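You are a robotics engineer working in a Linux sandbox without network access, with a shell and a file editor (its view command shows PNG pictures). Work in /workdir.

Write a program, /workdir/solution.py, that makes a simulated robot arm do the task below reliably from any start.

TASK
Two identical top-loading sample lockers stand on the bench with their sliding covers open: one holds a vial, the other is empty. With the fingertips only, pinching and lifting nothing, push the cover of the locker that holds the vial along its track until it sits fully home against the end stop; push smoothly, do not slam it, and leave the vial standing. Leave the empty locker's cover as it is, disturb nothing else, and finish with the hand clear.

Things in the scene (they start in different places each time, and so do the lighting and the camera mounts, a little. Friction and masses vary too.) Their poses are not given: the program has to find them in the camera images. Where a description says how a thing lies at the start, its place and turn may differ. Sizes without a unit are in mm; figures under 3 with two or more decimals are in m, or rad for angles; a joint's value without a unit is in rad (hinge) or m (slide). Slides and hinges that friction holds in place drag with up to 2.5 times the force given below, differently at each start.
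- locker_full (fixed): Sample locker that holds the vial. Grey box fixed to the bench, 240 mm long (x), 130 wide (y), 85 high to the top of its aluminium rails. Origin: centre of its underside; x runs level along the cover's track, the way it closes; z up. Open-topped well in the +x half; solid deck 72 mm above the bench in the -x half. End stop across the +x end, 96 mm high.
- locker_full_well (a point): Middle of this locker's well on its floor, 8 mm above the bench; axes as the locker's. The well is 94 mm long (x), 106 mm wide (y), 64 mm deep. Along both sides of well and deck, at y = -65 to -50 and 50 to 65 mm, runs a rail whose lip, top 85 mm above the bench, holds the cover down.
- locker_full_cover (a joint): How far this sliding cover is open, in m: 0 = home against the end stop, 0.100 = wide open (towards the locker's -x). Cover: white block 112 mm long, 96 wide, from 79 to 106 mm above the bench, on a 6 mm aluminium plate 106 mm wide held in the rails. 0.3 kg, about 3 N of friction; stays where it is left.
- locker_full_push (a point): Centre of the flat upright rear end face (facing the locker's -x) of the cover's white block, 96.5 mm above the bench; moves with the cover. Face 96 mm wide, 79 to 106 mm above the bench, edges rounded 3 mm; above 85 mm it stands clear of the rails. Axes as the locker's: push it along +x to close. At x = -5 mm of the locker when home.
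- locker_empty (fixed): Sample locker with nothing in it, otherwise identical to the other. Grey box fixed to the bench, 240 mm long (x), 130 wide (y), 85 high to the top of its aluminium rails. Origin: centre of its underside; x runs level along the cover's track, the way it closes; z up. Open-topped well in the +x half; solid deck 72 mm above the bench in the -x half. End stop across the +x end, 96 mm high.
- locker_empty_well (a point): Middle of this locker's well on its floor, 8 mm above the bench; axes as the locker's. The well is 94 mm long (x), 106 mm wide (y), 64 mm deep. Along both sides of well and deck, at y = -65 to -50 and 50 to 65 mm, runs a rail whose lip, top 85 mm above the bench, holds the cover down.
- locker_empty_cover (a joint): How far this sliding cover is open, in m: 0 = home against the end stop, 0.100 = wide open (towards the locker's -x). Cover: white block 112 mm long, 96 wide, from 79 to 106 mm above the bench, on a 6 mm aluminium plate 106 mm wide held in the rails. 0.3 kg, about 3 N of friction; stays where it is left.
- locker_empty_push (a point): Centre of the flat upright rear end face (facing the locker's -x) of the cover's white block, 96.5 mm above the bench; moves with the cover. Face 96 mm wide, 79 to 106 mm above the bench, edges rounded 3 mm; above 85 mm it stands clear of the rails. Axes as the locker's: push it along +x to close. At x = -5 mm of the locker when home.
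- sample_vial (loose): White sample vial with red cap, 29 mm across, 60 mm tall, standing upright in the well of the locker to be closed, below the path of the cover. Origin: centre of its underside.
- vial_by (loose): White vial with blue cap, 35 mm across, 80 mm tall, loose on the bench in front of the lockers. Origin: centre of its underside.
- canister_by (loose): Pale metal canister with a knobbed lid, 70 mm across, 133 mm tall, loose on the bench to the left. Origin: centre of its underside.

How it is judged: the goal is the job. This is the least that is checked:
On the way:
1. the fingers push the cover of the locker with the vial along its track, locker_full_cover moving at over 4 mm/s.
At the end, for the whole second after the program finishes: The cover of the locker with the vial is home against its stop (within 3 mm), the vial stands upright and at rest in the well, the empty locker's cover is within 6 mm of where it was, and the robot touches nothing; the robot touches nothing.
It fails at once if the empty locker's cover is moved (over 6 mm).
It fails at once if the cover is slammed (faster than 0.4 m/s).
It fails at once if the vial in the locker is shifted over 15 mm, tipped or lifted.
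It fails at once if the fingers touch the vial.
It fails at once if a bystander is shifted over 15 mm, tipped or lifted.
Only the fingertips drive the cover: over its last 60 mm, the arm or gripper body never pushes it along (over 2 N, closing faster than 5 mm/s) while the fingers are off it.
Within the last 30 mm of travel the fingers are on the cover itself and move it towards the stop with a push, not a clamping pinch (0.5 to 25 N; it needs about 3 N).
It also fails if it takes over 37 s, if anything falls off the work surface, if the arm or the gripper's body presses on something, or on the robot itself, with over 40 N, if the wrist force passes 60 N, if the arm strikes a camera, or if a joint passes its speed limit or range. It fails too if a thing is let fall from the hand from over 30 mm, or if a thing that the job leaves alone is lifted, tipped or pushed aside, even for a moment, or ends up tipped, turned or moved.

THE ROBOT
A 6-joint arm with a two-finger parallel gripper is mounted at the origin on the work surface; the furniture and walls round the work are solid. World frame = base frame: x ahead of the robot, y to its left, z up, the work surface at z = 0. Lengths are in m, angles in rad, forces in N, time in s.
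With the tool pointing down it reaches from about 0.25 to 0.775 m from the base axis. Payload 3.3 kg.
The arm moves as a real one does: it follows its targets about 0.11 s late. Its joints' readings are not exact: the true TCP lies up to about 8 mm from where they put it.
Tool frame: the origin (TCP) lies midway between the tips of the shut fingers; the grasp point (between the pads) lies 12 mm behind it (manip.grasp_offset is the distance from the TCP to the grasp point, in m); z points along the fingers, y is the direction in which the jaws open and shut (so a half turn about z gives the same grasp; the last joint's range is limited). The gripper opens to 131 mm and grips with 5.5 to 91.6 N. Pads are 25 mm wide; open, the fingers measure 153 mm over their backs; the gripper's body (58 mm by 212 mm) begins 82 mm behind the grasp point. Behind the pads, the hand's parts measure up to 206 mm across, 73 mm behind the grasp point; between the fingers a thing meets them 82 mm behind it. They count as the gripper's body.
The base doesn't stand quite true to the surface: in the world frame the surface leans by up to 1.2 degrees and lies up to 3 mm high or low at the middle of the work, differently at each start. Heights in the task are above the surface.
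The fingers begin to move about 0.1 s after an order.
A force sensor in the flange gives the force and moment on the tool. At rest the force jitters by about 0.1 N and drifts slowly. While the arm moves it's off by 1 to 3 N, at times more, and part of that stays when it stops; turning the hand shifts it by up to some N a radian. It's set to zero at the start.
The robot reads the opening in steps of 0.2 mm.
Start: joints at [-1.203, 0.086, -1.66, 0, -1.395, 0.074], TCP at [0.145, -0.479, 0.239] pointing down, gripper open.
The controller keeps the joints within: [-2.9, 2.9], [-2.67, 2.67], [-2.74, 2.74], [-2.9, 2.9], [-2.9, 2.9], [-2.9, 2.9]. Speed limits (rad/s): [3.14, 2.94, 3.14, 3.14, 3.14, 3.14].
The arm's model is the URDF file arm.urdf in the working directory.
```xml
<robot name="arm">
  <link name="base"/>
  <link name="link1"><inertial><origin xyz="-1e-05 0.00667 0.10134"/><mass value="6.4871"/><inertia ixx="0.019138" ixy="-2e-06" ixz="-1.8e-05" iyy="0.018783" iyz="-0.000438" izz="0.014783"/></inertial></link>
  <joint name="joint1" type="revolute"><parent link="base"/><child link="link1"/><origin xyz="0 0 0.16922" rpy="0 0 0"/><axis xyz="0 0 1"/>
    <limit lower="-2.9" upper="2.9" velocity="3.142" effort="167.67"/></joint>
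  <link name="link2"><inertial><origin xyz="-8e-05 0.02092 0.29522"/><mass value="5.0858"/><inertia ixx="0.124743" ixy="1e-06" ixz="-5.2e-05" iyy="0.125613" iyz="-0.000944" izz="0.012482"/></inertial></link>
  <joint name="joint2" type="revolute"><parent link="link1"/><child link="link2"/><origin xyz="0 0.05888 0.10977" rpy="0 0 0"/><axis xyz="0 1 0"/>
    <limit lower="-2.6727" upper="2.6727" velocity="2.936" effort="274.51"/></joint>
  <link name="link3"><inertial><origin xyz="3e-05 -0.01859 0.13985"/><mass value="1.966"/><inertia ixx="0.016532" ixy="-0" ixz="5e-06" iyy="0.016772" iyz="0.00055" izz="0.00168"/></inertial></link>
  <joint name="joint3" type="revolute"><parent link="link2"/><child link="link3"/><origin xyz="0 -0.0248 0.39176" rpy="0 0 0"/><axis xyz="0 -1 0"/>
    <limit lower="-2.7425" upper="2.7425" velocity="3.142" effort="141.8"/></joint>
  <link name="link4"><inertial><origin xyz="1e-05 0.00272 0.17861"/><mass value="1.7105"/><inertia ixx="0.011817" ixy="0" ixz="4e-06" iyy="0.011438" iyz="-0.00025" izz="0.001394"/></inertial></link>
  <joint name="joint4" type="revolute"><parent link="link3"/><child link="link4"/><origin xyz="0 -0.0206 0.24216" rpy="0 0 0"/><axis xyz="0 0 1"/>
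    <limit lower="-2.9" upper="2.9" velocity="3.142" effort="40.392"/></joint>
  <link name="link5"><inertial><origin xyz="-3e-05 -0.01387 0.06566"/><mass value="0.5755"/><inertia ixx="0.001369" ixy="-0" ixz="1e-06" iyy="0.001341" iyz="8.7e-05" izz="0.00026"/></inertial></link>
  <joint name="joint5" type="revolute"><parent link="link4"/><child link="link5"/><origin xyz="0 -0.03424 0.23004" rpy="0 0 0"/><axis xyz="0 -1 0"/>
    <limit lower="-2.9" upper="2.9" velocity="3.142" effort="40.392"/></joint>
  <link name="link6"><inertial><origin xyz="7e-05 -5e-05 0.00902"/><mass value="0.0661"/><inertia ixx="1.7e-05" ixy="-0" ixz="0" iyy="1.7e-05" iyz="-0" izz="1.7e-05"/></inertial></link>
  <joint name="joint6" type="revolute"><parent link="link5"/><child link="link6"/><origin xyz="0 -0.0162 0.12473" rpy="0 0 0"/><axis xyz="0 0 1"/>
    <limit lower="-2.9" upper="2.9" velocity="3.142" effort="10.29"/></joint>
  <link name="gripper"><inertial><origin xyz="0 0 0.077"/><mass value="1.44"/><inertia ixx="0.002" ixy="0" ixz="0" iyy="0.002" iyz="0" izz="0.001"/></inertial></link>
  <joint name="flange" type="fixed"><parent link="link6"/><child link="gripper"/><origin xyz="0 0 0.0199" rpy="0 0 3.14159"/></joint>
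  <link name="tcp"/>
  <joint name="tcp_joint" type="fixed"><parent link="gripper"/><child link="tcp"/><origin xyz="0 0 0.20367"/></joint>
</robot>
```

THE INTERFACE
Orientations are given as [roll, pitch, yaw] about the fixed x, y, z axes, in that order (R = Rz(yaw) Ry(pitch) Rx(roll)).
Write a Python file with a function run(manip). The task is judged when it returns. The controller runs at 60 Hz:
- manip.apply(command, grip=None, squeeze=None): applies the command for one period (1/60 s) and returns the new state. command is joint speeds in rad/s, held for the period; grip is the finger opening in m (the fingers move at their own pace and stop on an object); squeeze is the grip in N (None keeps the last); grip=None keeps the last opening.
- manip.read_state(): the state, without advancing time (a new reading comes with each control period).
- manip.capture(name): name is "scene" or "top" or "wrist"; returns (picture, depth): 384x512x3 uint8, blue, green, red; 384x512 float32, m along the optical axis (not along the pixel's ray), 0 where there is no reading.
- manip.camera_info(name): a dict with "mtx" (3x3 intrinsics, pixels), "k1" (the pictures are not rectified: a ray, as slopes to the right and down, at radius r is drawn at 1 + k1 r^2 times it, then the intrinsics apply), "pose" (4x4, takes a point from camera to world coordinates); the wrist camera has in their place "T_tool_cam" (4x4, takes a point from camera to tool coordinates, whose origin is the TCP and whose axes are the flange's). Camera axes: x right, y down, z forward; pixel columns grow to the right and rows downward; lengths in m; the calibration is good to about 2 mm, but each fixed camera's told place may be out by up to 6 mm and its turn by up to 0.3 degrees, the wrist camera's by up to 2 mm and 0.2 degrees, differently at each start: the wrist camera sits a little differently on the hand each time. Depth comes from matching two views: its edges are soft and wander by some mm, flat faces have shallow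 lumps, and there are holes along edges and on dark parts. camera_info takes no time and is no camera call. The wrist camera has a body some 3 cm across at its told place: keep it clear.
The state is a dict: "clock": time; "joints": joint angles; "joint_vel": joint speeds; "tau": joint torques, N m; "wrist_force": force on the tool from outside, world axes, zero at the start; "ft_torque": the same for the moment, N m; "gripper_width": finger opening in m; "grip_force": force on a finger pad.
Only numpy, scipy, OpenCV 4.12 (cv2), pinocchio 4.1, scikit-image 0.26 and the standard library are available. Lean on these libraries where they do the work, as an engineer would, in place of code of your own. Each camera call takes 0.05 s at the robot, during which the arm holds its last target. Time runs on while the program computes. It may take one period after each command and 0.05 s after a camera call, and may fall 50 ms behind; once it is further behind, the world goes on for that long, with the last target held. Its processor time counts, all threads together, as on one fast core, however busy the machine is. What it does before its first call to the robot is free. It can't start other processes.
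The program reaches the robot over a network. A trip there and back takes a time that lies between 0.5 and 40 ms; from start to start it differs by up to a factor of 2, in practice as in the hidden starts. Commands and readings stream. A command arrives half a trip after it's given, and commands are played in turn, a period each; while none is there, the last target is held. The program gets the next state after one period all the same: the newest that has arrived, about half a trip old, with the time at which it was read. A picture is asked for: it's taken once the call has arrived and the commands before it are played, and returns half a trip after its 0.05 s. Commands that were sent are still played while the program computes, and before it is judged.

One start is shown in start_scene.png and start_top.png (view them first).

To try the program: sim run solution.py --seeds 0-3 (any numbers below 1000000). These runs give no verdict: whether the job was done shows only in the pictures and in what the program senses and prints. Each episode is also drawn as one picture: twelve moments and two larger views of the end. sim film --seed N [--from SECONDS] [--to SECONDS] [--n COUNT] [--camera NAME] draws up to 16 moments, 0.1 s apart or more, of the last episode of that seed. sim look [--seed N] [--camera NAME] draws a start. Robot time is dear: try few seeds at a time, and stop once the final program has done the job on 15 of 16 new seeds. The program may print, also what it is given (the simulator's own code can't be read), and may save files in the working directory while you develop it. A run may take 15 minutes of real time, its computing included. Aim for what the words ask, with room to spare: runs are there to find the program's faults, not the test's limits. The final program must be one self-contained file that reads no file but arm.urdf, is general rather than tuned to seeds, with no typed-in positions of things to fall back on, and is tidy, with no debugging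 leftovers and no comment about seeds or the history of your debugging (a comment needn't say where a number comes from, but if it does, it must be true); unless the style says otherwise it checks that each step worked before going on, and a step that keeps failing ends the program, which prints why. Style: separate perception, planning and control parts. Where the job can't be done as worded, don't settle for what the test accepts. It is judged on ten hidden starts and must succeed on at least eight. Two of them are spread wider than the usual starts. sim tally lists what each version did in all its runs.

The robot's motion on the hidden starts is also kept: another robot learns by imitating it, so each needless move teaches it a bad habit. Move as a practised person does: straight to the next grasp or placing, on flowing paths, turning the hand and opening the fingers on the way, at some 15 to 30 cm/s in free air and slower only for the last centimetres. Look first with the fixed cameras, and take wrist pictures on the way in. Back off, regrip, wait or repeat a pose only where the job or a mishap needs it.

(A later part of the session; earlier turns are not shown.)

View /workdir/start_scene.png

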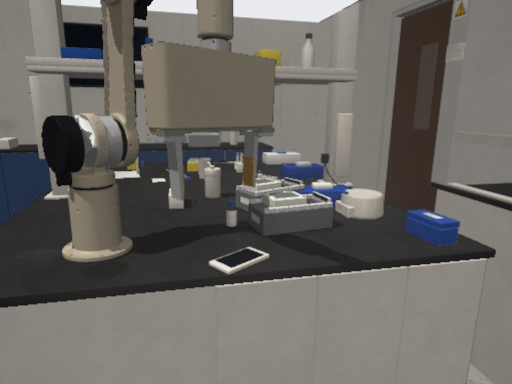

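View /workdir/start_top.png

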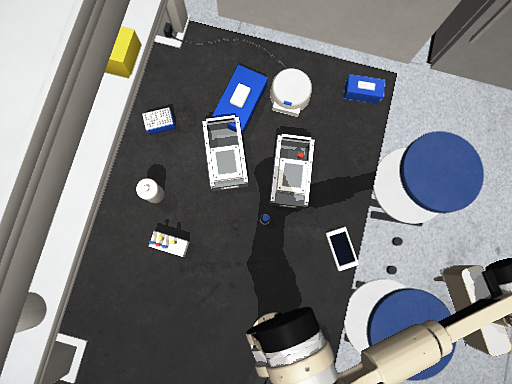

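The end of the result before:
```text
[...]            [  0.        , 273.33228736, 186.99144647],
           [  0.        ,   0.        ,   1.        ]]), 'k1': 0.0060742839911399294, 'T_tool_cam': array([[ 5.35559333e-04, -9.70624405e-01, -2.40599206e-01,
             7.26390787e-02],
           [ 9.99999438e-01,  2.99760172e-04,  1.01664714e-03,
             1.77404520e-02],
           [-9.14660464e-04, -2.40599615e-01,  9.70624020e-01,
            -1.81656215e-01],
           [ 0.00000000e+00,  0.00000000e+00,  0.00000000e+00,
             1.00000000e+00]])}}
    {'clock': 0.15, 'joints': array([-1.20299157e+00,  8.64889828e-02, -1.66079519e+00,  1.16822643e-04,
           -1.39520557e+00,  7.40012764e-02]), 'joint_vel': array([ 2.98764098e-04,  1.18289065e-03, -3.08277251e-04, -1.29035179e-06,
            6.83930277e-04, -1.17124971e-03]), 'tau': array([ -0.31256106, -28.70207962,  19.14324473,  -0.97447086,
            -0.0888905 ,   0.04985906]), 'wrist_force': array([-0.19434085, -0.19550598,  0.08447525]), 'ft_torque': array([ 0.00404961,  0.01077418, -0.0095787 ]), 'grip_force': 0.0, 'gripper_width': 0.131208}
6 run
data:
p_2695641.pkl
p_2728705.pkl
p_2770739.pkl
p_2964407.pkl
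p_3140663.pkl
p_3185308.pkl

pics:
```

```bash
cd /workdir; ls run* ; cat > viz.py <<'E'
import numpy as np, pickle, glob, cv2
def cloud(depth,info,T):
    K=info['mtx'];v,u=np.mgrid[:384,:512]
    p=cv2.undistortPoints(np.c_[u.ravel(),v.ravel()].astype(float)[:,None],K,np.array([info['k1'],0,0,0])).reshape(384,512,2)
    P=np.dstack([p*depth[...,None],depth])
    return P@T[:3,:3].T+T[:3,3]
if __name__=="__main__":
  rows=[]
  for f in sorted(glob.glob('data/p_*')):
    d=pickle.load(open(f,'rb'));(im,dp),info=d['top']
    P=cloud(dp,info,info['pose'])
    h=cv2.applyColorMap(np.clip((P[...,2]+.02)/.15*255,0,255).astype('u1'),cv2.COLORMAP_TURBO);h[dp==0]=0
    s=np.s_[70:260,130:380]
    rows.append(cv2.resize(np.hstack([im[s],h[s]]),None,fx=2,fy=2,interpolation=cv2.INTER_NEAREST))
  cv2.imwrite('v.png',np.hstack([np.vstack(rows[:3]),np.vstack(rows[3:])]))
  cv2.imwrite('w.png',np.hstack([d['wrist'][0][0],d['scene'][0][0]]))
E
python3 viz.py
```

View /workdir/v.png

View /workdir/w.png

```text
ls: cannot access 'run*': No such file or directory
```

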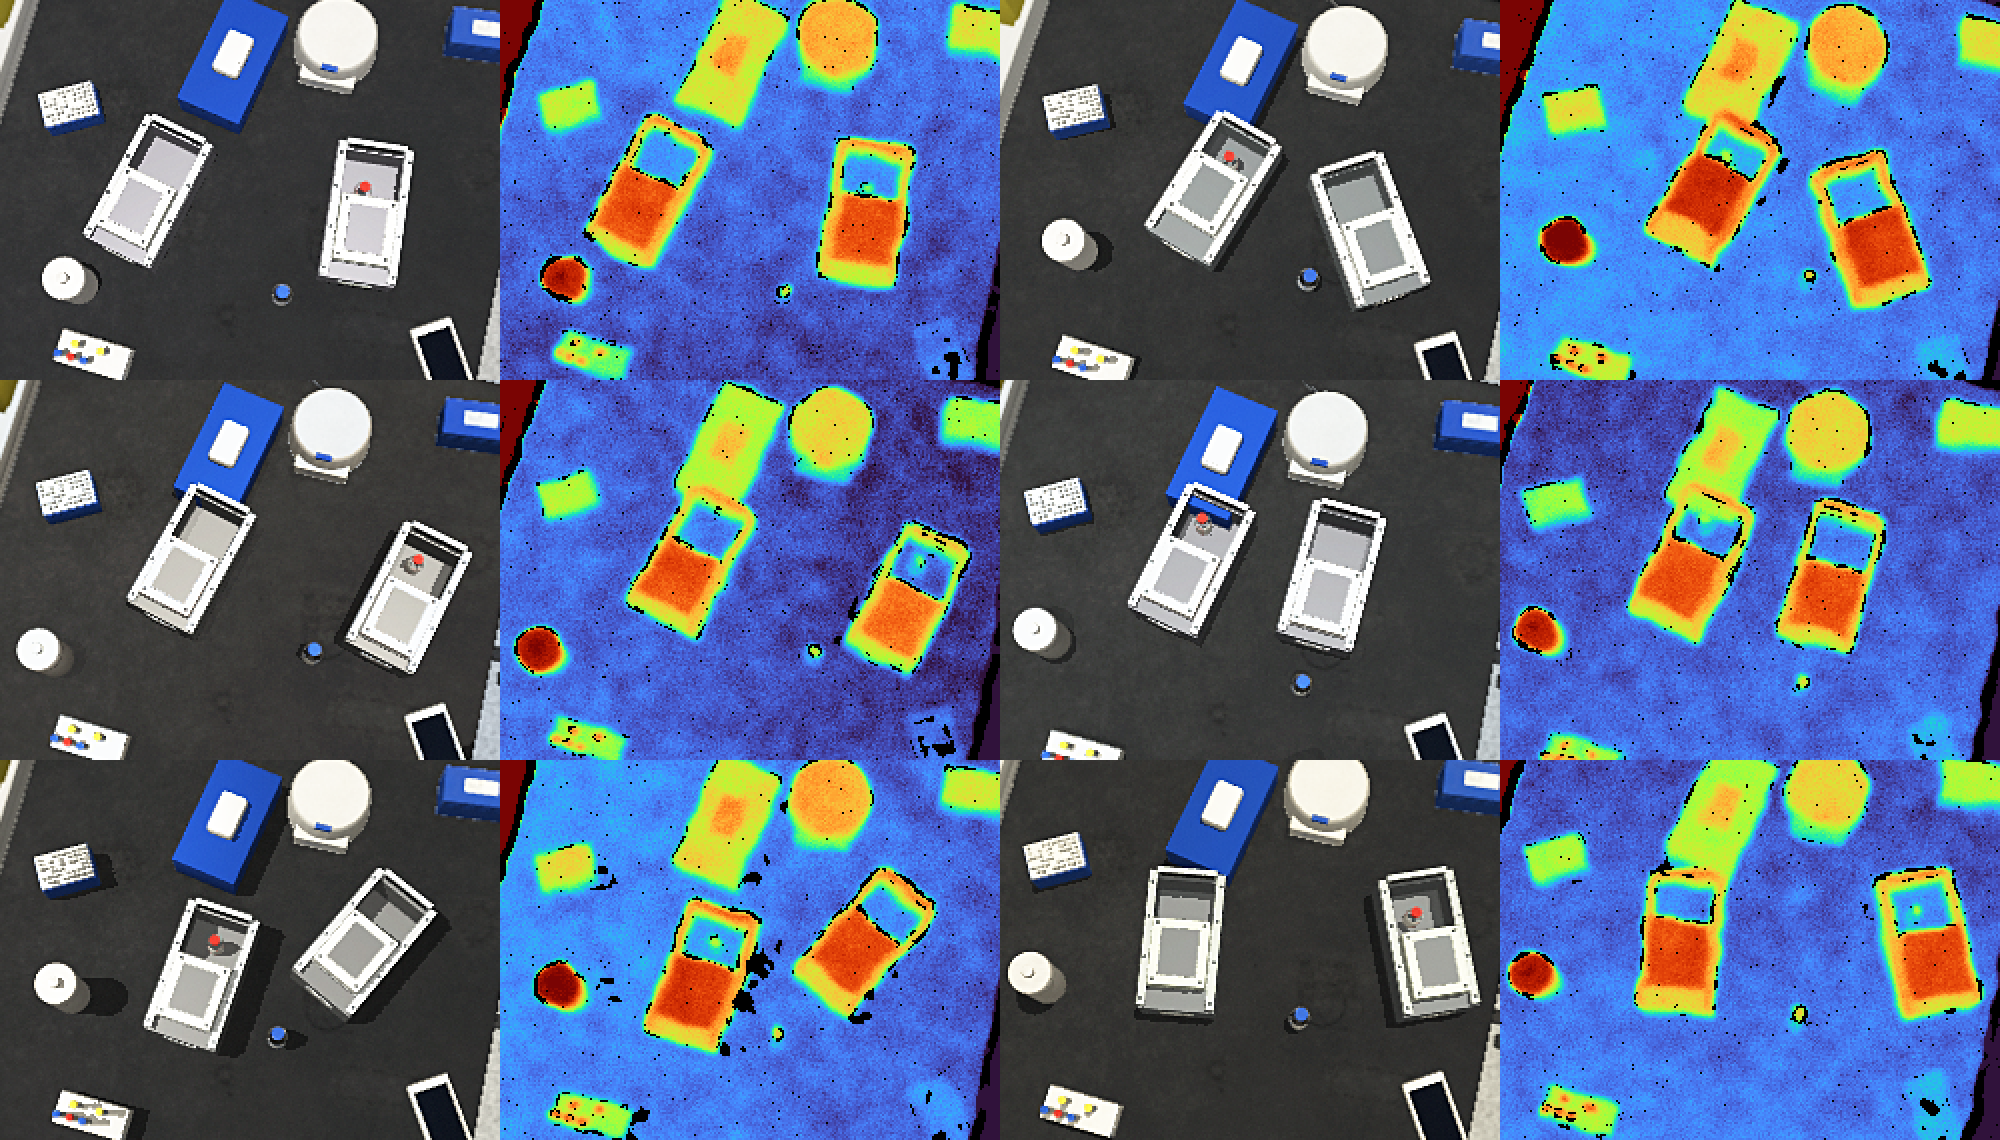

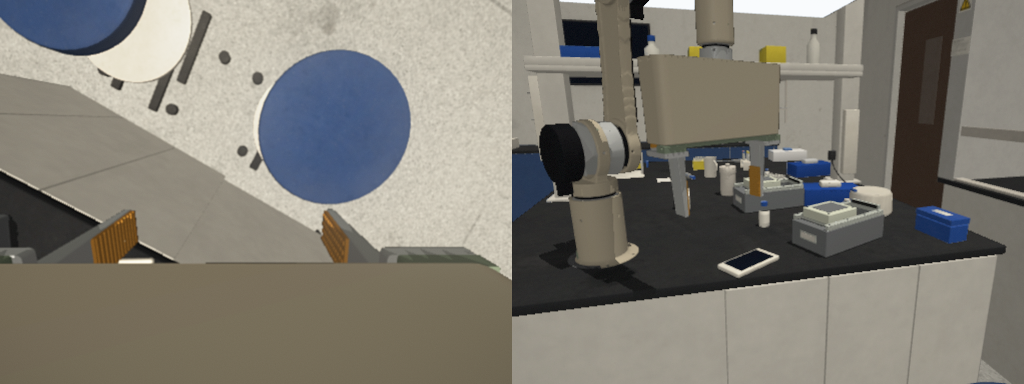

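```bash
cd /workdir; cat > perc.py <<'E'
from dataclasses import dataclass

import cv2
import numpy as np
import pinocchio as pin
from scipy.optimize import least_squares
from scipy.spatial.transform import Rotation

# Locker geometry in the locker's frame (m).
HALF_LENGTH, HALF_WIDTH = 0.120, 0.065
RAIL_INNER, RAIL_TOP = 0.050, 0.085
DECK_TOP, STOP_TOP = 0.072, 0.096
WELL_X, WELL_FLOOR = (0.013, 0.107), 0.008
COVER_LENGTH, COVER_HALF_WIDTH, COVER_TOP = 0.112, 0.048, 0.106
FACE_HOME_X, FULL_OPENING = -0.005, 0.100
CAP_TOP = WELL_FLOOR + 0.060


class Failure(Exception):
    """A step did not work; the message says why."""


def planar_pose(x, y, z, yaw):
    return pin.SE3(pin.rpy.rpyToMatrix(0.0, 0.0, yaw), np.array([x, y, z], float))


def to_local(frame, points):
    return (points - frame.translation) @ frame.rotation


@dataclass
class Locker:
    frame: pin.SE3
    opening: float


class View:
    """One colour and depth picture, with the camera's pose in the world."""

    def __init__(self, picture, depth, info, pose):
        self.picture, self.depth, self.info, self.pose = picture, depth, info, pose

    def rays(self, pixels):
        """World directions through pixels (column, row), of unit length along the optical axis."""
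        slopes = cv2.undistortPoints(np.asarray(pixels, float).reshape(-1, 1, 2), self.info["mtx"],
                                     np.array([self.info["k1"], 0.0, 0.0, 0.0])).reshape(-1, 2)
        return np.c_[slopes, np.ones(len(slopes))] @ self.pose.rotation.T

    def cloud(self, stride):
        rows, columns = (stride * i for i in np.nonzero(self.depth[::stride, ::stride]))
        return self.pose.translation + self.rays(np.c_[columns, rows]) * self.depth[rows, columns, None]


def fit_bench(points):
    """A frame on the bench's surface, with z along its normal."""
    near = points[(np.abs(points[:, 2]) < 0.03) & (np.hypot(points[:, 0], points[:, 1]) < 0.9)]
    if len(near) < 500:
        raise Failure("the bench is not in view")
    design = np.c_[near[:, :2], np.ones(len(near))]
    keep = np.ones(len(near), bool)
    for band in (0.012, 0.007, 0.005, 0.005):
        plane = np.linalg.lstsq(design[keep], near[keep, 2], rcond=None)[0]
        keep = np.abs(design @ plane - near[:, 2]) < band
    tilt = pin.Quaternion.FromTwoVectors(np.array([0.0, 0.0, 1.0]), np.array([-plane[0], -plane[1], 1.0]))
    return pin.SE3(tilt.matrix(), np.array([0.0, 0.0, plane[2]]))


def surface_distance(points, opening):
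    """Signed distance of points in a locker's frame from the locker and the bench under it."""
    face = FACE_HOME_X - opening
    boxes = np.array([  # x from, x to, |y| from, |y| to, top
        [-HALF_LENGTH, WELL_X[0], -HALF_WIDTH, HALF_WIDTH, DECK_TOP],
        [-HALF_LENGTH, HALF_LENGTH, RAIL_INNER, HALF_WIDTH, RAIL_TOP],
        [-HALF_LENGTH, HALF_LENGTH, -HALF_WIDTH, HALF_WIDTH, WELL_FLOOR],
        [WELL_X[1], HALF_LENGTH, -HALF_WIDTH, HALF_WIDTH, STOP_TOP],
        [face, face + COVER_LENGTH, -COVER_HALF_WIDTH, COVER_HALF_WIDTH, COVER_TOP]])[:, :, None]
    x, y, z = points[:, 0], np.abs(points[:, 1]), points[:, 2]
    excess = np.array([np.maximum(boxes[:, 0] - x, x - boxes[:, 1]),
                       np.maximum(boxes[:, 2] - y, y - boxes[:, 3]), z - boxes[:, 4]])
    distance = np.sqrt((np.maximum(excess, 0.0) ** 2).sum(0)) + np.minimum(excess.max(0), 0.0)
    return np.minimum(distance.min(0), z)


def fit_locker(points, guess, scale, count=1500):
    """Refine a locker's place, turn, height and opening; also gives the share of points that agree."""
    local = to_local(guess.frame, points)
    local = local[(np.abs(local[:, 0]) < HALF_LENGTH + 0.025) & (np.abs(local[:, 1]) < HALF_WIDTH + 0.025)
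                  & (local[:, 2] > 0.03) & (local[:, 2] < COVER_TOP + 0.025)]
    if len(local) < 100:
        return guess, 0.0
    local = local[::len(local) // count + 1]

    def residuals(p):
        return surface_distance(to_local(planar_pose(*p[:4]), local), p[4])

    fit = least_squares(residuals, [0.0, 0.0, 0.0, 0.0, guess.opening], loss="soft_l1", f_scale=scale,
                        x_scale=[0.01, 0.01, 0.01, 0.1, 0.01], ftol=1e-3, max_nfev=15)
    return Locker(guess.frame * planar_pose(*fit.x[:4]), fit.x[4]), np.mean(np.abs(fit.fun) < 2 * scale)


def cover_candidates(points):
    """Centres of the flat patches, among points in the bench's frame, that are as high and large as a cover."""
    cell, reach = 0.008, 1.0
    high = points[(np.abs(points[:, 2] - COVER_TOP) < 0.009) & (np.abs(points[:, :2]).max(1) < reach)]
    grid = np.zeros((int(2 * reach / cell) + 1,) * 2, np.uint8)
    index = ((high[:, :2] + reach) / cell).astype(int)
    grid[index[:, 1], index[:, 0]] = 1
    grid = cv2.morphologyEx(grid, cv2.MORPH_CLOSE, np.ones((2, 2), np.uint8), anchor=(0, 0))
    grid = cv2.morphologyEx(grid, cv2.MORPH_OPEN, np.ones((5, 5), np.uint8))
    _, _, stats, centres = cv2.connectedComponentsWithStats(grid)
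    share = stats[:, cv2.CC_STAT_AREA] * cell ** 2 / (COVER_LENGTH * 2 * COVER_HALF_WIDTH)
    return (centres[(share > 0.4) & (share < 1.8)] + 0.5) * cell - reach
E
cat > t1.py <<'E'
from perc import *
import pickle,glob,time
from scipy.spatial import cKDTree
for f in sorted(glob.glob('data/p_*')):
    d=pickle.load(open(f,'rb'));(im,dp),info=d['top']
    t=time.process_time()
    v=View(im,dp,info,pin.SE3(info['pose']));P=v.cloud(2);B=fit_bench(P[::3]);Q=to_local(B,P)
    print(f,B.translation,B.rotation[:,2].round(4),cover_candidates(Q).round(3).tolist(),time.process_time()-t)
    hi=P[(P[:,2]>.16)&(P[:,0]>.25)&(P[:,1]>-.3)]
    for x in (.3,.4,.5,.6,.7): 
        m=hi[abs(hi[:,0]-x)<.05]; print('  ',x,m[m[:,1].argmin()].round(2),end='')
    print()
E
python3 t1.py
```

```text
data/p_2695641.pkl [ 0.          0.         -0.01347667] [-0.018  -0.0022  0.9998] [[0.509, -0.116], [0.552, 0.269]] 0.03789630299999969
   0.3 [0.35 0.36 0.92]   0.4 [0.45 0.33 0.9 ]   0.5 [0.55 0.31 0.93]   0.6 [0.63 0.28 0.9 ]   0.7 [0.69 0.28 0.82]
data/p_2728705.pkl [ 0.          0.         -0.00649119] [ 0.0021 -0.0169  0.9999] [[0.504, -0.177], [0.584, 0.192]] 0.03413637000000014
   0.3 [0.35 0.36 0.92]   0.4 [0.45 0.33 0.93]   0.5 [0.55 0.3  0.92]   0.6 [0.65 0.27 0.9 ]   0.7 [0.71 0.27 0.82]
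data/p_2770739.pkl [ 0.          0.         -0.00136776] [-0.0053 -0.0151  0.9999] [[0.571, -0.095], [0.514, 0.169]] 0.04107749000000016
   0.3 [0.35 0.36 0.93]   0.4 [0.45 0.33 0.92]   0.5 [0.55 0.31 0.92]   0.6 [0.65 0.28 0.91]   0.7 [0.71 0.28 0.82]
data/p_2964407.pkl [0.         0.         0.00509763] [ 0.002  -0.0111  0.9999] [[0.502, -0.121], [0.592, 0.16]] 0.029700411999999954
   0.3 [0.35 0.36 0.92]   0.4 [0.45 0.34 0.94]   0.5 [0.55 0.31 0.93]   0.6 [0.64 0.28 0.9 ]   0.7 [0.7  0.28 0.82]
data/p_3140663.pkl [0.         0.         0.00484321] [0.0144 0.0033 0.9999] [[0.554, -0.059], [0.591, 0.181]] 0.03677367899999995
   0.3 [0.35 0.38 0.9 ]   0.4 [0.44 0.35 0.9 ]   0.5 [0.55 0.32 0.9 ]   0.6 [0.65 0.3  0.89]   0.7 [0.73 0.29 0.8 ]
data/p_3185308.pkl [0.         0.         0.00945572] [ 0.0185 -0.002   0.9998] [[0.537, -0.23], [0.559, 0.191]] 0.03585232100000013
   0.3 [0.35 0.38 0.9 ]   0.4 [0.45 0.35 0.93]   0.5 [0.55 0.32 0.93]   0.6 [0.64 0.3  0.89]   0.7 [0.7  0.3  0.81]
```

```bash
cd /workdir; cat > t2.py <<'E'
from perc import *
import pickle,glob
img=np.zeros((900,1800,3),'u1')
for f in sorted(glob.glob('data/p_*')):
  d=pickle.load(open(f,'rb'))
  for n in('top','scene'):
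    (im,dp),info=d[n]
    P=View(im,dp,info,pin.SE3(info['pose'])).cloud(1)
    P=P[(P[:,0]>-.3)&(P[:,0]<1.2)&(P[:,1]>-.6)&(P[:,1]<.9)&(P[:,2]>.03)&(P[:,2]<1.3)]
    P=P[np.argsort(-P[:,2])]
    c=cv2.applyColorMap((P[:,2]*255/1.3).astype('u1')[:,None],cv2.COLORMAP_TURBO)[:,0]
    img[((1.2-P[:,0])*599).astype(int),((.9-P[:,1])*599).astype(int)]=c
    m=(P[:,0]>.3)&(P[:,0]<.7)
    img[((1.3-P[m,2])*599).astype(int),900+((.9-P[m,1])*599).astype(int)]=c[m]
cv2.imwrite('v.png',img)
E
python3 t2.py
```

View /workdir/v.png

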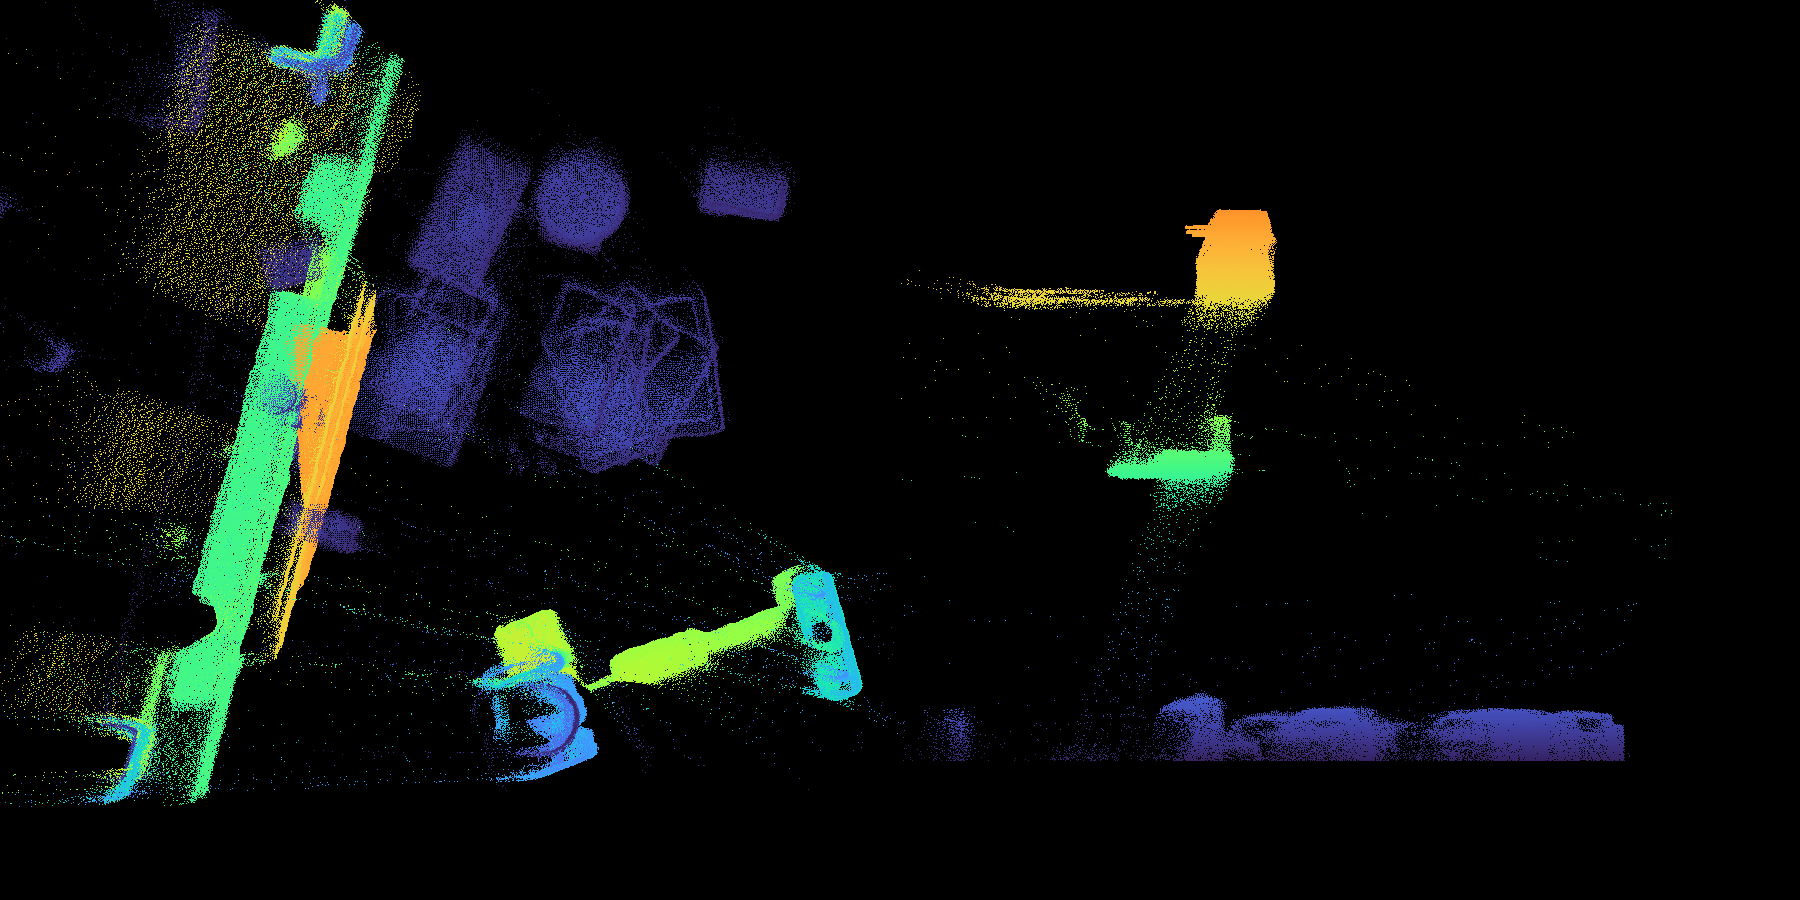

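```bash
cd /workdir; python3 - <<'E'
src=open('perc.py').read()
head='''"""Push home the sliding cover of the sample locker that holds the vial.

The top camera finds both lockers and the vial's red cap. The hand sweeps to the rear of that
locker's cover, shutting its fingers and taking a wrist picture on the way, pushes the cover until
it feels the end stop, lifts away and checks the result with the wrist camera.
"""
'''
src=src.replace('''class Failure''','''# Robot.
PERIOD = 1 / 60
CAMERA_TIME = 0.05
JOINT_LIMITS = np.array([2.9, 2.67, 2.74, 2.9, 2.9, 2.9]) - 0.03
MAX_JOINT_SPEED = 2.0
PAD_HALF_WIDTH = 0.0125

# Motion (m, s).
TIP_HEIGHT = 0.090        # of the fingertips above the bench while they push
TRAVEL_RISE = 0.120       # above that height, on the way in
STANDOFF = 0.030          # between the fingers and the cover as they come down
TRAVEL_SPEED, DESCENT_SPEED, PICTURE_SPEED = 0.28, 0.16, 0.08
TOUCH_SPEED, PUSH_SPEED, SEAT_SPEED = 0.04, 0.07, 0.008
ACCELERATION = 0.6
SEAT_ZONE = 0.005         # the stop is expected this near to where it was seen

# Forces (N).
SEAT_FORCE = 5.0          # rise over the sliding drag that marks the stop
BLOCKED_FORCE = 18.0
BUMP_FORCE = 15.0

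HOME_TOLERANCE = 0.003
ATTEMPTS = 3


class Failure''')
src=src.replace('def planar_pose','# ---------------------------------------------------------------- perception\n\ndef planar_pose')
src=src.replace('from scipy.spatial.transform import Rotation\n','')
src+='''

def find_lockers(view):
    """The (at most two) lockers that a view from above shows, best fit first."""
    points = view.cloud(2)
    bench = fit_bench(points[::3])
    on_bench = to_local(bench, points)
    found = []
    for centre in cover_candidates(on_bench):
        near = (np.linalg.norm(on_bench[:, :2] - centre, axis=1) < 0.21) & (on_bench[:, 2] < 0.15)
        sample = points[near][::near.sum() // 500 + 1]
        guesses = [Locker(bench * planar_pose(*centre, 0.0, yaw)
                          * planar_pose(opening - FACE_HOME_X - COVER_LENGTH / 2, 0.0, 0.0, 0.0), opening)
                   for yaw in np.radians(np.arange(0, 360, 12)) for opening in (0.065, 0.09)]
        misfit = [np.minimum(np.abs(surface_distance(to_local(g.frame, sample), g.opening)), 0.02).mean()
                  for g in guesses]
        locker = guesses[np.argmin(misfit)]
        for _ in range(2):
            locker, agreement = fit_locker(points[near], locker, 0.003)
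        if agreement > 0.7 and -0.01 < locker.opening < FULL_OPENING + 0.015:
            found.append((agreement, locker))
    return [locker for _, locker in sorted(found, key=lambda item: -item[0])[:2]]


def cap_area(view, locker):
    """Area of red, in m^2, that the view shows in a locker's well at the height of the vial's cap."""
    hue, saturation, value = cv2.split(cv2.cvtColor(view.picture, cv2.COLOR_BGR2HSV))
    rows, columns = np.nonzero(((hue < 9) | (hue > 170)) & (saturation > 110) & (value > 45))
    if len(rows) == 0:
        return 0.0
    rays = view.rays(np.c_[columns, rows]) @ locker.frame.rotation
    eye = to_local(locker.frame, view.pose.translation)
    depth = (CAP_TOP - eye[2]) / rays[:, 2]
    x, y, _ = (eye + rays * depth[:, None]).T
    inside = (x > WELL_X[0] - 0.01) & (x < WELL_X[1]) & (np.abs(y) < RAIL_INNER)
    return np.sum((depth[inside] / view.info["mtx"][0, 0]) ** 2)


def locker_with_vial(view, lockers):
    """The one locker in whose well the red cap shows, or None."""
    areas = sorted(((cap_area(view, locker), i) for i, locker in enumerate(lockers)), reverse=True)
    if not areas or areas[0][0] < 3e-5 or (len(areas) > 1 and areas[1][0] > areas[0][0] / 3):
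        return None
    return lockers[areas[0][1]]


def refine_locker(view, guess):
    """A locker measured again from a wrist picture, or None if the picture does not bear it out."""
    points = view.cloud(5)
    locker, _ = fit_locker(points, guess, 0.004, count=500)
    locker, agreement = fit_locker(points, locker, 0.0015)
    shift = guess.frame.actInv(locker.frame)
    plausible = np.linalg.norm(shift.translation) < 0.04 and np.linalg.norm(pin.log3(shift.rotation)) < 0.15
    return locker if plausible and agreement > 0.6 else None


# ---------------------------------------------------------------- planning

HAND_DOWN = np.diag([1.0, -1.0, -1.0])  # in a locker's axes: fingers down, wrist camera ahead


def contact_frame(locker):
    """Where the TCP is when the fingers meet the cover, with the locker's axes."""
    return locker.frame * planar_pose(FACE_HOME_X - locker.opening - PAD_HALF_WIDTH, 0.0, TIP_HEIGHT, 0.0)


def smoothstep(u):
    u = np.clip(u, 0.0, 1.0)
    return u * u * (3 - 2 * u)


def rounded_path(corners, radii):
    """Points about 1 mm apart along a polyline with its inner corners rounded, and their arc lengths."""
    corners = np.array(corners, float)
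    u = np.linspace(0.0, 1.0, 60)[:, None]
    points = [corners[:1]]
    for before, corner, after, radius in zip(corners, corners[1:], corners[2:], radii):
        entry, leave = (corner + (end - corner) * min(radius / max(np.linalg.norm(end - corner), 1e-6), 0.9)
                        for end in (before, after))
        points.append((1 - u) ** 2 * entry + 2 * u * (1 - u) * corner + u ** 2 * leave)
    points = np.vstack(points + [corners[-1:]])
    length = np.r_[0.0, np.cumsum(np.linalg.norm(np.diff(points, axis=0), axis=1))]
    arc = np.linspace(0.0, length[-1], int(length[-1] / 0.001) + 3)
    return np.column_stack([np.interp(arc, length, axis) for axis in points.T]), arc


def time_path(points, arc, limit, end_speed):
    """Positions and arc lengths, one per period, from rest and within the speed limit at each point."""
    step = arc[1]
    curvature = np.linalg.norm(np.gradient(np.gradient(points, step, axis=0), step, axis=0), axis=1)
    square = np.minimum(np.square(limit), 1.5 * ACCELERATION / np.maximum(curvature, 1e-6))
    square[0], square[-1] = 0.0, end_speed ** 2
    gain = 2 * ACCELERATION * arc
    square = np.minimum.accumulate(square - gain) + gain
    square = np.minimum.accumulate((square + gain)[::-1])[::-1] - gain
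    speed = np.sqrt(np.maximum(square, 0.0))
    times = np.r_[0.0, np.cumsum(2 * step / (speed[1:] + speed[:-1]))]
    along = CubicHermiteSpline(times, arc, speed)(np.linspace(0.0, times[-1], int(times[-1] / PERIOD) + 2)[1:])
    return np.column_stack([np.interp(along, arc, axis) for axis in points.T]), along


def tool_poses(start, positions, progress):
    """Tool poses at the positions, turning from the start's orientation to HAND_DOWN as progress goes to 1."""
    turn = pin.log3(start.rotation.T @ HAND_DOWN)
    return [pin.SE3(start.rotation @ pin.exp3(turn * share), position)
            for position, share in zip(positions, smoothstep(progress))]


def plan_approach(start):
    """Tool poses in the contact frame, over and down behind the cover, and the index for the wrist picture."""
    above, behind = np.array([-STANDOFF, 0.0, TRAVEL_RISE]), np.array([-STANDOFF, 0.0, 0.0])
    points, arc = rounded_path([start.translation, above, behind, [-0.005, 0.0, 0.0]], [0.08, 0.025])
    picture = np.argmin(np.linalg.norm(points - above, axis=1))
    limit = np.where(arc < arc[picture], TRAVEL_SPEED, DESCENT_SPEED)
    limit[picture] = PICTURE_SPEED
    positions, along = time_path(points, arc, limit, TOUCH_SPEED)
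    return (tool_poses(start, positions, along / max(arc[picture], 0.02)),
            int(np.searchsorted(along, arc[picture])))


def plan_retreat(start):
    """Tool poses in the contact frame that back off the cover and rise clear of it."""
    back = start.translation - [0.015, 0.0, 0.0]
    points, arc = rounded_path([start.translation, back, [back[0], back[1], TRAVEL_RISE - 0.02]], [0.012])
    positions, _ = time_path(points, arc, np.full(len(arc), DESCENT_SPEED), 0.0)
    return [pin.SE3(start.rotation, position) for position in positions]


def push_speed(travel, opening):
    """Speed after so much travel from first contact: gentle at the touch, creeping near the stop."""
    speeding_up = TOUCH_SPEED + (PUSH_SPEED - TOUCH_SPEED) * smoothstep((travel - 0.003) / 0.015)
    slowing_down = np.sqrt(SEAT_SPEED ** 2 + 2 * 0.12 * max(opening - SEAT_ZONE - travel, 0.0))
    return min(speeding_up, slowing_down)


# ---------------------------------------------------------------- control

class Arm:
    """Streams tool poses to the joints, and takes pictures."""

    def __init__(self, manip):
        self.model = pin.buildModelFromUrdf("arm.urdf")
        self.data = self.model.createData()
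        self.tcp = self.model.getFrameId("tcp")
        self.manip = manip
        self.state = manip.read_state()
        self.target = np.array(self.state["joints"], float)

    def tool_pose(self, joints):
        pin.framesForwardKinematics(self.model, self.data, joints)
        return self.data.oMf[self.tcp].copy()

    @property
    def commanded(self):
        return self.tool_pose(self.target)

    @property
    def measured(self):
        return self.tool_pose(np.asarray(self.state["joints"]))

    @property
    def force(self):
        return np.array(self.state["wrist_force"])

    def step(self, pose):
        """Move the target to a nearby tool pose in one period, with the fingers shut."""
        error = pin.log6(self.commanded.actInv(pose)).vector
        if np.linalg.norm(error[:3]) > 0.03:
            raise Failure("the arm cannot follow the path")
        jacobian = pin.computeFrameJacobian(self.model, self.data, self.target, self.tcp, pin.LOCAL)
        speeds = np.linalg.solve(jacobian.T @ jacobian + 1e-5 * np.eye(6), jacobian.T @ error) / PERIOD
        speeds /= max(1.0, np.abs(speeds).max() / MAX_JOINT_SPEED)
        if np.any(np.abs(self.target + speeds * PERIOD) > JOINT_LIMITS):
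            raise Failure("the path leaves a joint's range")
        self.target = self.target + speeds * PERIOD
        self.state = self.manip.apply(speeds, grip=0.0, squeeze=6.0)

    def follow(self, poses):
        """Run through tool poses in free air."""
        for pose in poses:
            self.step(pose)
            if np.linalg.norm(self.force) > BUMP_FORCE:
                raise Failure("the hand met something on its way")

    def hold(self, seconds):
        for _ in range(round(seconds / PERIOD)):
            self.state = self.manip.apply(np.zeros(6))

    def look(self, camera):
        before = self.state
        picture, depth = self.manip.capture(camera)
        self.state = after = self.manip.read_state()
        info = self.manip.camera_info(camera)
        if "pose" in info:
            return View(picture, depth, info, pin.SE3(np.array(info["pose"])))
        # The arm may be moving: use the joints as they were when the picture was taken.
        history = CubicHermiteSpline([before["clock"], after["clock"]], [before["joints"], after["joints"]],
                                     [before["joint_vel"], after["joint_vel"]])
        tool = self.tool_pose(history(max(after["clock"] - CAMERA_TIME, before["clock"])))
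        return View(picture, depth, info, tool * pin.SE3(np.array(info["T_tool_cam"])))


def approach(arm, locker):
    """Bring the fingertips up behind the cover; returns the locker as the wrist camera saw it on the way."""
    coarse = contact_frame(locker)
    poses, picture = plan_approach(coarse.actInv(arm.commanded))
    arm.follow(coarse * pose for pose in poses[:picture])
    for _ in range(ATTEMPTS):
        refined = refine_locker(arm.look("wrist"), locker)
        if refined is not None:
            break
    else:
        raise Failure("the wrist camera does not find the locker where the top camera did")
    fine, descent = contact_frame(refined), poses[picture:]
    arm.follow(pin.SE3.Interpolate(coarse, fine, float(smoothstep(2 * (i + 1) / len(descent)))) * pose
               for i, pose in enumerate(descent))
    return refined


def push(arm, locker):
    """Push along the track until the force rises; returns whether that was where the stop should be."""
    frame = contact_frame(locker)
    axis = frame.rotation[:, 0]
    travel = frame.actInv(arm.commanded).translation[0]
    unloaded = arm.force
    forces = []
    while travel < locker.opening + 3 * SEAT_ZONE:
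        travel += push_speed(travel, locker.opening) * PERIOD
        arm.step(frame * pin.SE3(HAND_DOWN, np.array([travel, 0.0, 0.0])))
        load = unloaded - arm.force
        forces.append(load @ axis)
        near_stop = travel > locker.opening - 2 * SEAT_ZONE
        if near_stop and forces[-1] > np.median(forces[-45:]) + SEAT_FORCE:
            return True
        if np.linalg.norm(load) > BLOCKED_FORCE:
            return near_stop
    return False


def retreat(arm, locker):
    frame = contact_frame(locker)
    poses = [frame * pose for pose in plan_retreat(frame.actInv(arm.commanded))]
    for pose in poses:
        arm.step(pose)
    arm.hold(0.1)


# ---------------------------------------------------------------- task

def choose_locker(arm):
    for _ in range(ATTEMPTS):
        view = arm.look("top")
        lockers = find_lockers(view)
        locker = locker_with_vial(view, lockers)
        if locker is not None:
            return locker
    raise Failure("no locker with a vial was found")


def close_cover(arm, locker):
    for _ in range(ATTEMPTS):
        locker = approach(arm, locker)
        felt_stop = push(arm, locker)
        retreat(arm, locker)
        seen = refine_locker(arm.look("wrist"), Locker(locker.frame, 0.0))
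        print(felt_stop, locker.opening, seen and seen.opening)
        return


def run(manip):
    arm = Arm(manip)
    try:
        close_cover(arm, choose_locker(arm))
    except Failure as failure:
        print(f"Stopped: {failure}.")
'''
src=src.replace('from scipy.optimize','from scipy.interpolate import CubicHermiteSpline\nfrom scipy.optimize')
open('solution.py','w').write(head+src)
E
cat > wrap.txt <<'E'


_run = run
class _Rec:
    def __init__(s, m): s.m=m; s.log=[]; s.pics=[]
    def apply(s, c, **k):
        st=s.m.apply(c, **k); s.log.append((np.array(c), st)); return st
    def read_state(s): return s.m.read_state()
    def camera_info(s, n): return s.m.camera_info(n)
    def capture(s, n):
        b=s.m.read_state(); r=s.m.capture(n); s.pics.append((n, r, s.m.camera_info(n), b, s.m.read_state(), len(s.log))); return r
def run(manip):
    import pickle
    r=_Rec(manip); fits=[]; g=globals(); orig=g['refine_locker']
    def rl(v, gs):
        o=orig(v, gs); fits.append((v.pose.homogeneous, gs.frame.homogeneous, gs.opening, o and o.frame.homogeneous, o and o.opening)); return o
    g['refine_locker']=rl
    try: _run(r)
    finally:
        g['refine_locker']=orig
        i=int(abs(manip.camera_info('top')['pose'][0][3])*1e7)
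        print('id',i); pickle.dump(dict(log=r.log,pics=r.pics,fits=fits),open('data/r_%d.pkl'%i,'wb'))
E
cat > t1.py <<'E'
import solution as S
from solution import *
import pickle,glob,time
o=S.fit_locker
def fl(*a,**k):
    r=o(*a,**k);print('     agree',round(r[1],2),end='');return r
S.fit_locker=fl
for f in sorted(glob.glob('data/p_*')):
    d=pickle.load(open(f,'rb'));(im,dp),info=d['top']
    t=time.process_time()
    v=View(im,dp,info,pin.SE3(info['pose']));L=find_lockers(v);l=locker_with_vial(v,L)
    print(f,time.process_time()-t)
    for k in L: print(k.frame.translation.round(3),np.degrees(pin.rpy.matrixToRpy(k.frame.rotation)).round(1),round(k.opening,4),cap_area(v,k)*1e6,k is l)
E
OMP_NUM_THREADS=1 python3 t1.py
```

```text
     agree 0.9     agree 0.9     agree 0.92     agree 0.91data/p_2695641.pkl 0.16250209399999993
[ 0.6    0.261 -0.002] [  0.6  -0.9 -26.9] 0.0923 0.0 False
[ 0.555 -0.115 -0.003] [  0.3  -1.  -11. ] 0.0844 247.58771571555764 True
     agree 0.91     agree 0.9     agree 0.87     agree 0.81data/p_2728705.pkl 0.16000528800000002
[ 0.551 -0.194 -0.011] [  0.8   0.6 -28.8] 0.0961 267.1344125627695 True
[ 0.634  0.182 -0.004] [  0.8   0.6 -28. ] 0.0957 0.0 False
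     agree 0.94     agree 0.93     agree 0.91     agree 0.9data/p_2770739.pkl 0.16674931700000006
[ 0.611 -0.112 -0.001] [  0.8   0.4 -43.8] 0.0856 0.0 False
[0.559 0.168 0.003] [  0.9   0.  -20. ] 0.0872 322.98968285518526 True
     agree 0.94     agree 0.94     agree 0.86     agree 0.87data/p_2964407.pkl 0.15967430599999988
[ 0.546 -0.103  0.002] [ 0.6 -0.1 18.2] 0.0873 0.0 False
[0.621 0.16  0.006] [  0.5   0.4 -30.5] 0.071 280.1754027299676 True
     agree 0.9     agree 0.9     agree 0.84     agree 0.8data/p_3140663.pkl 0.15787536099999988
[ 0.606 -0.063 -0.004] [ -0.4   0.7 -15.6] 0.0958 0.0 False
[ 0.638  0.173 -0.005] [ -0.5   0.7 -25.2] 0.0907 294.66490754167836 True
     agree 0.92     agree 0.91     agree 0.85     agree 0.85data/p_3185308.pkl 0.16406869600000018
[ 0.588 -0.221 -0.002] [0.3 1.  7.4] 0.0891 299.85912481336567 True
[ 0.6    0.197 -0.001] [ 0.   1.1 -5.1] 0.0815 0.0 False
```

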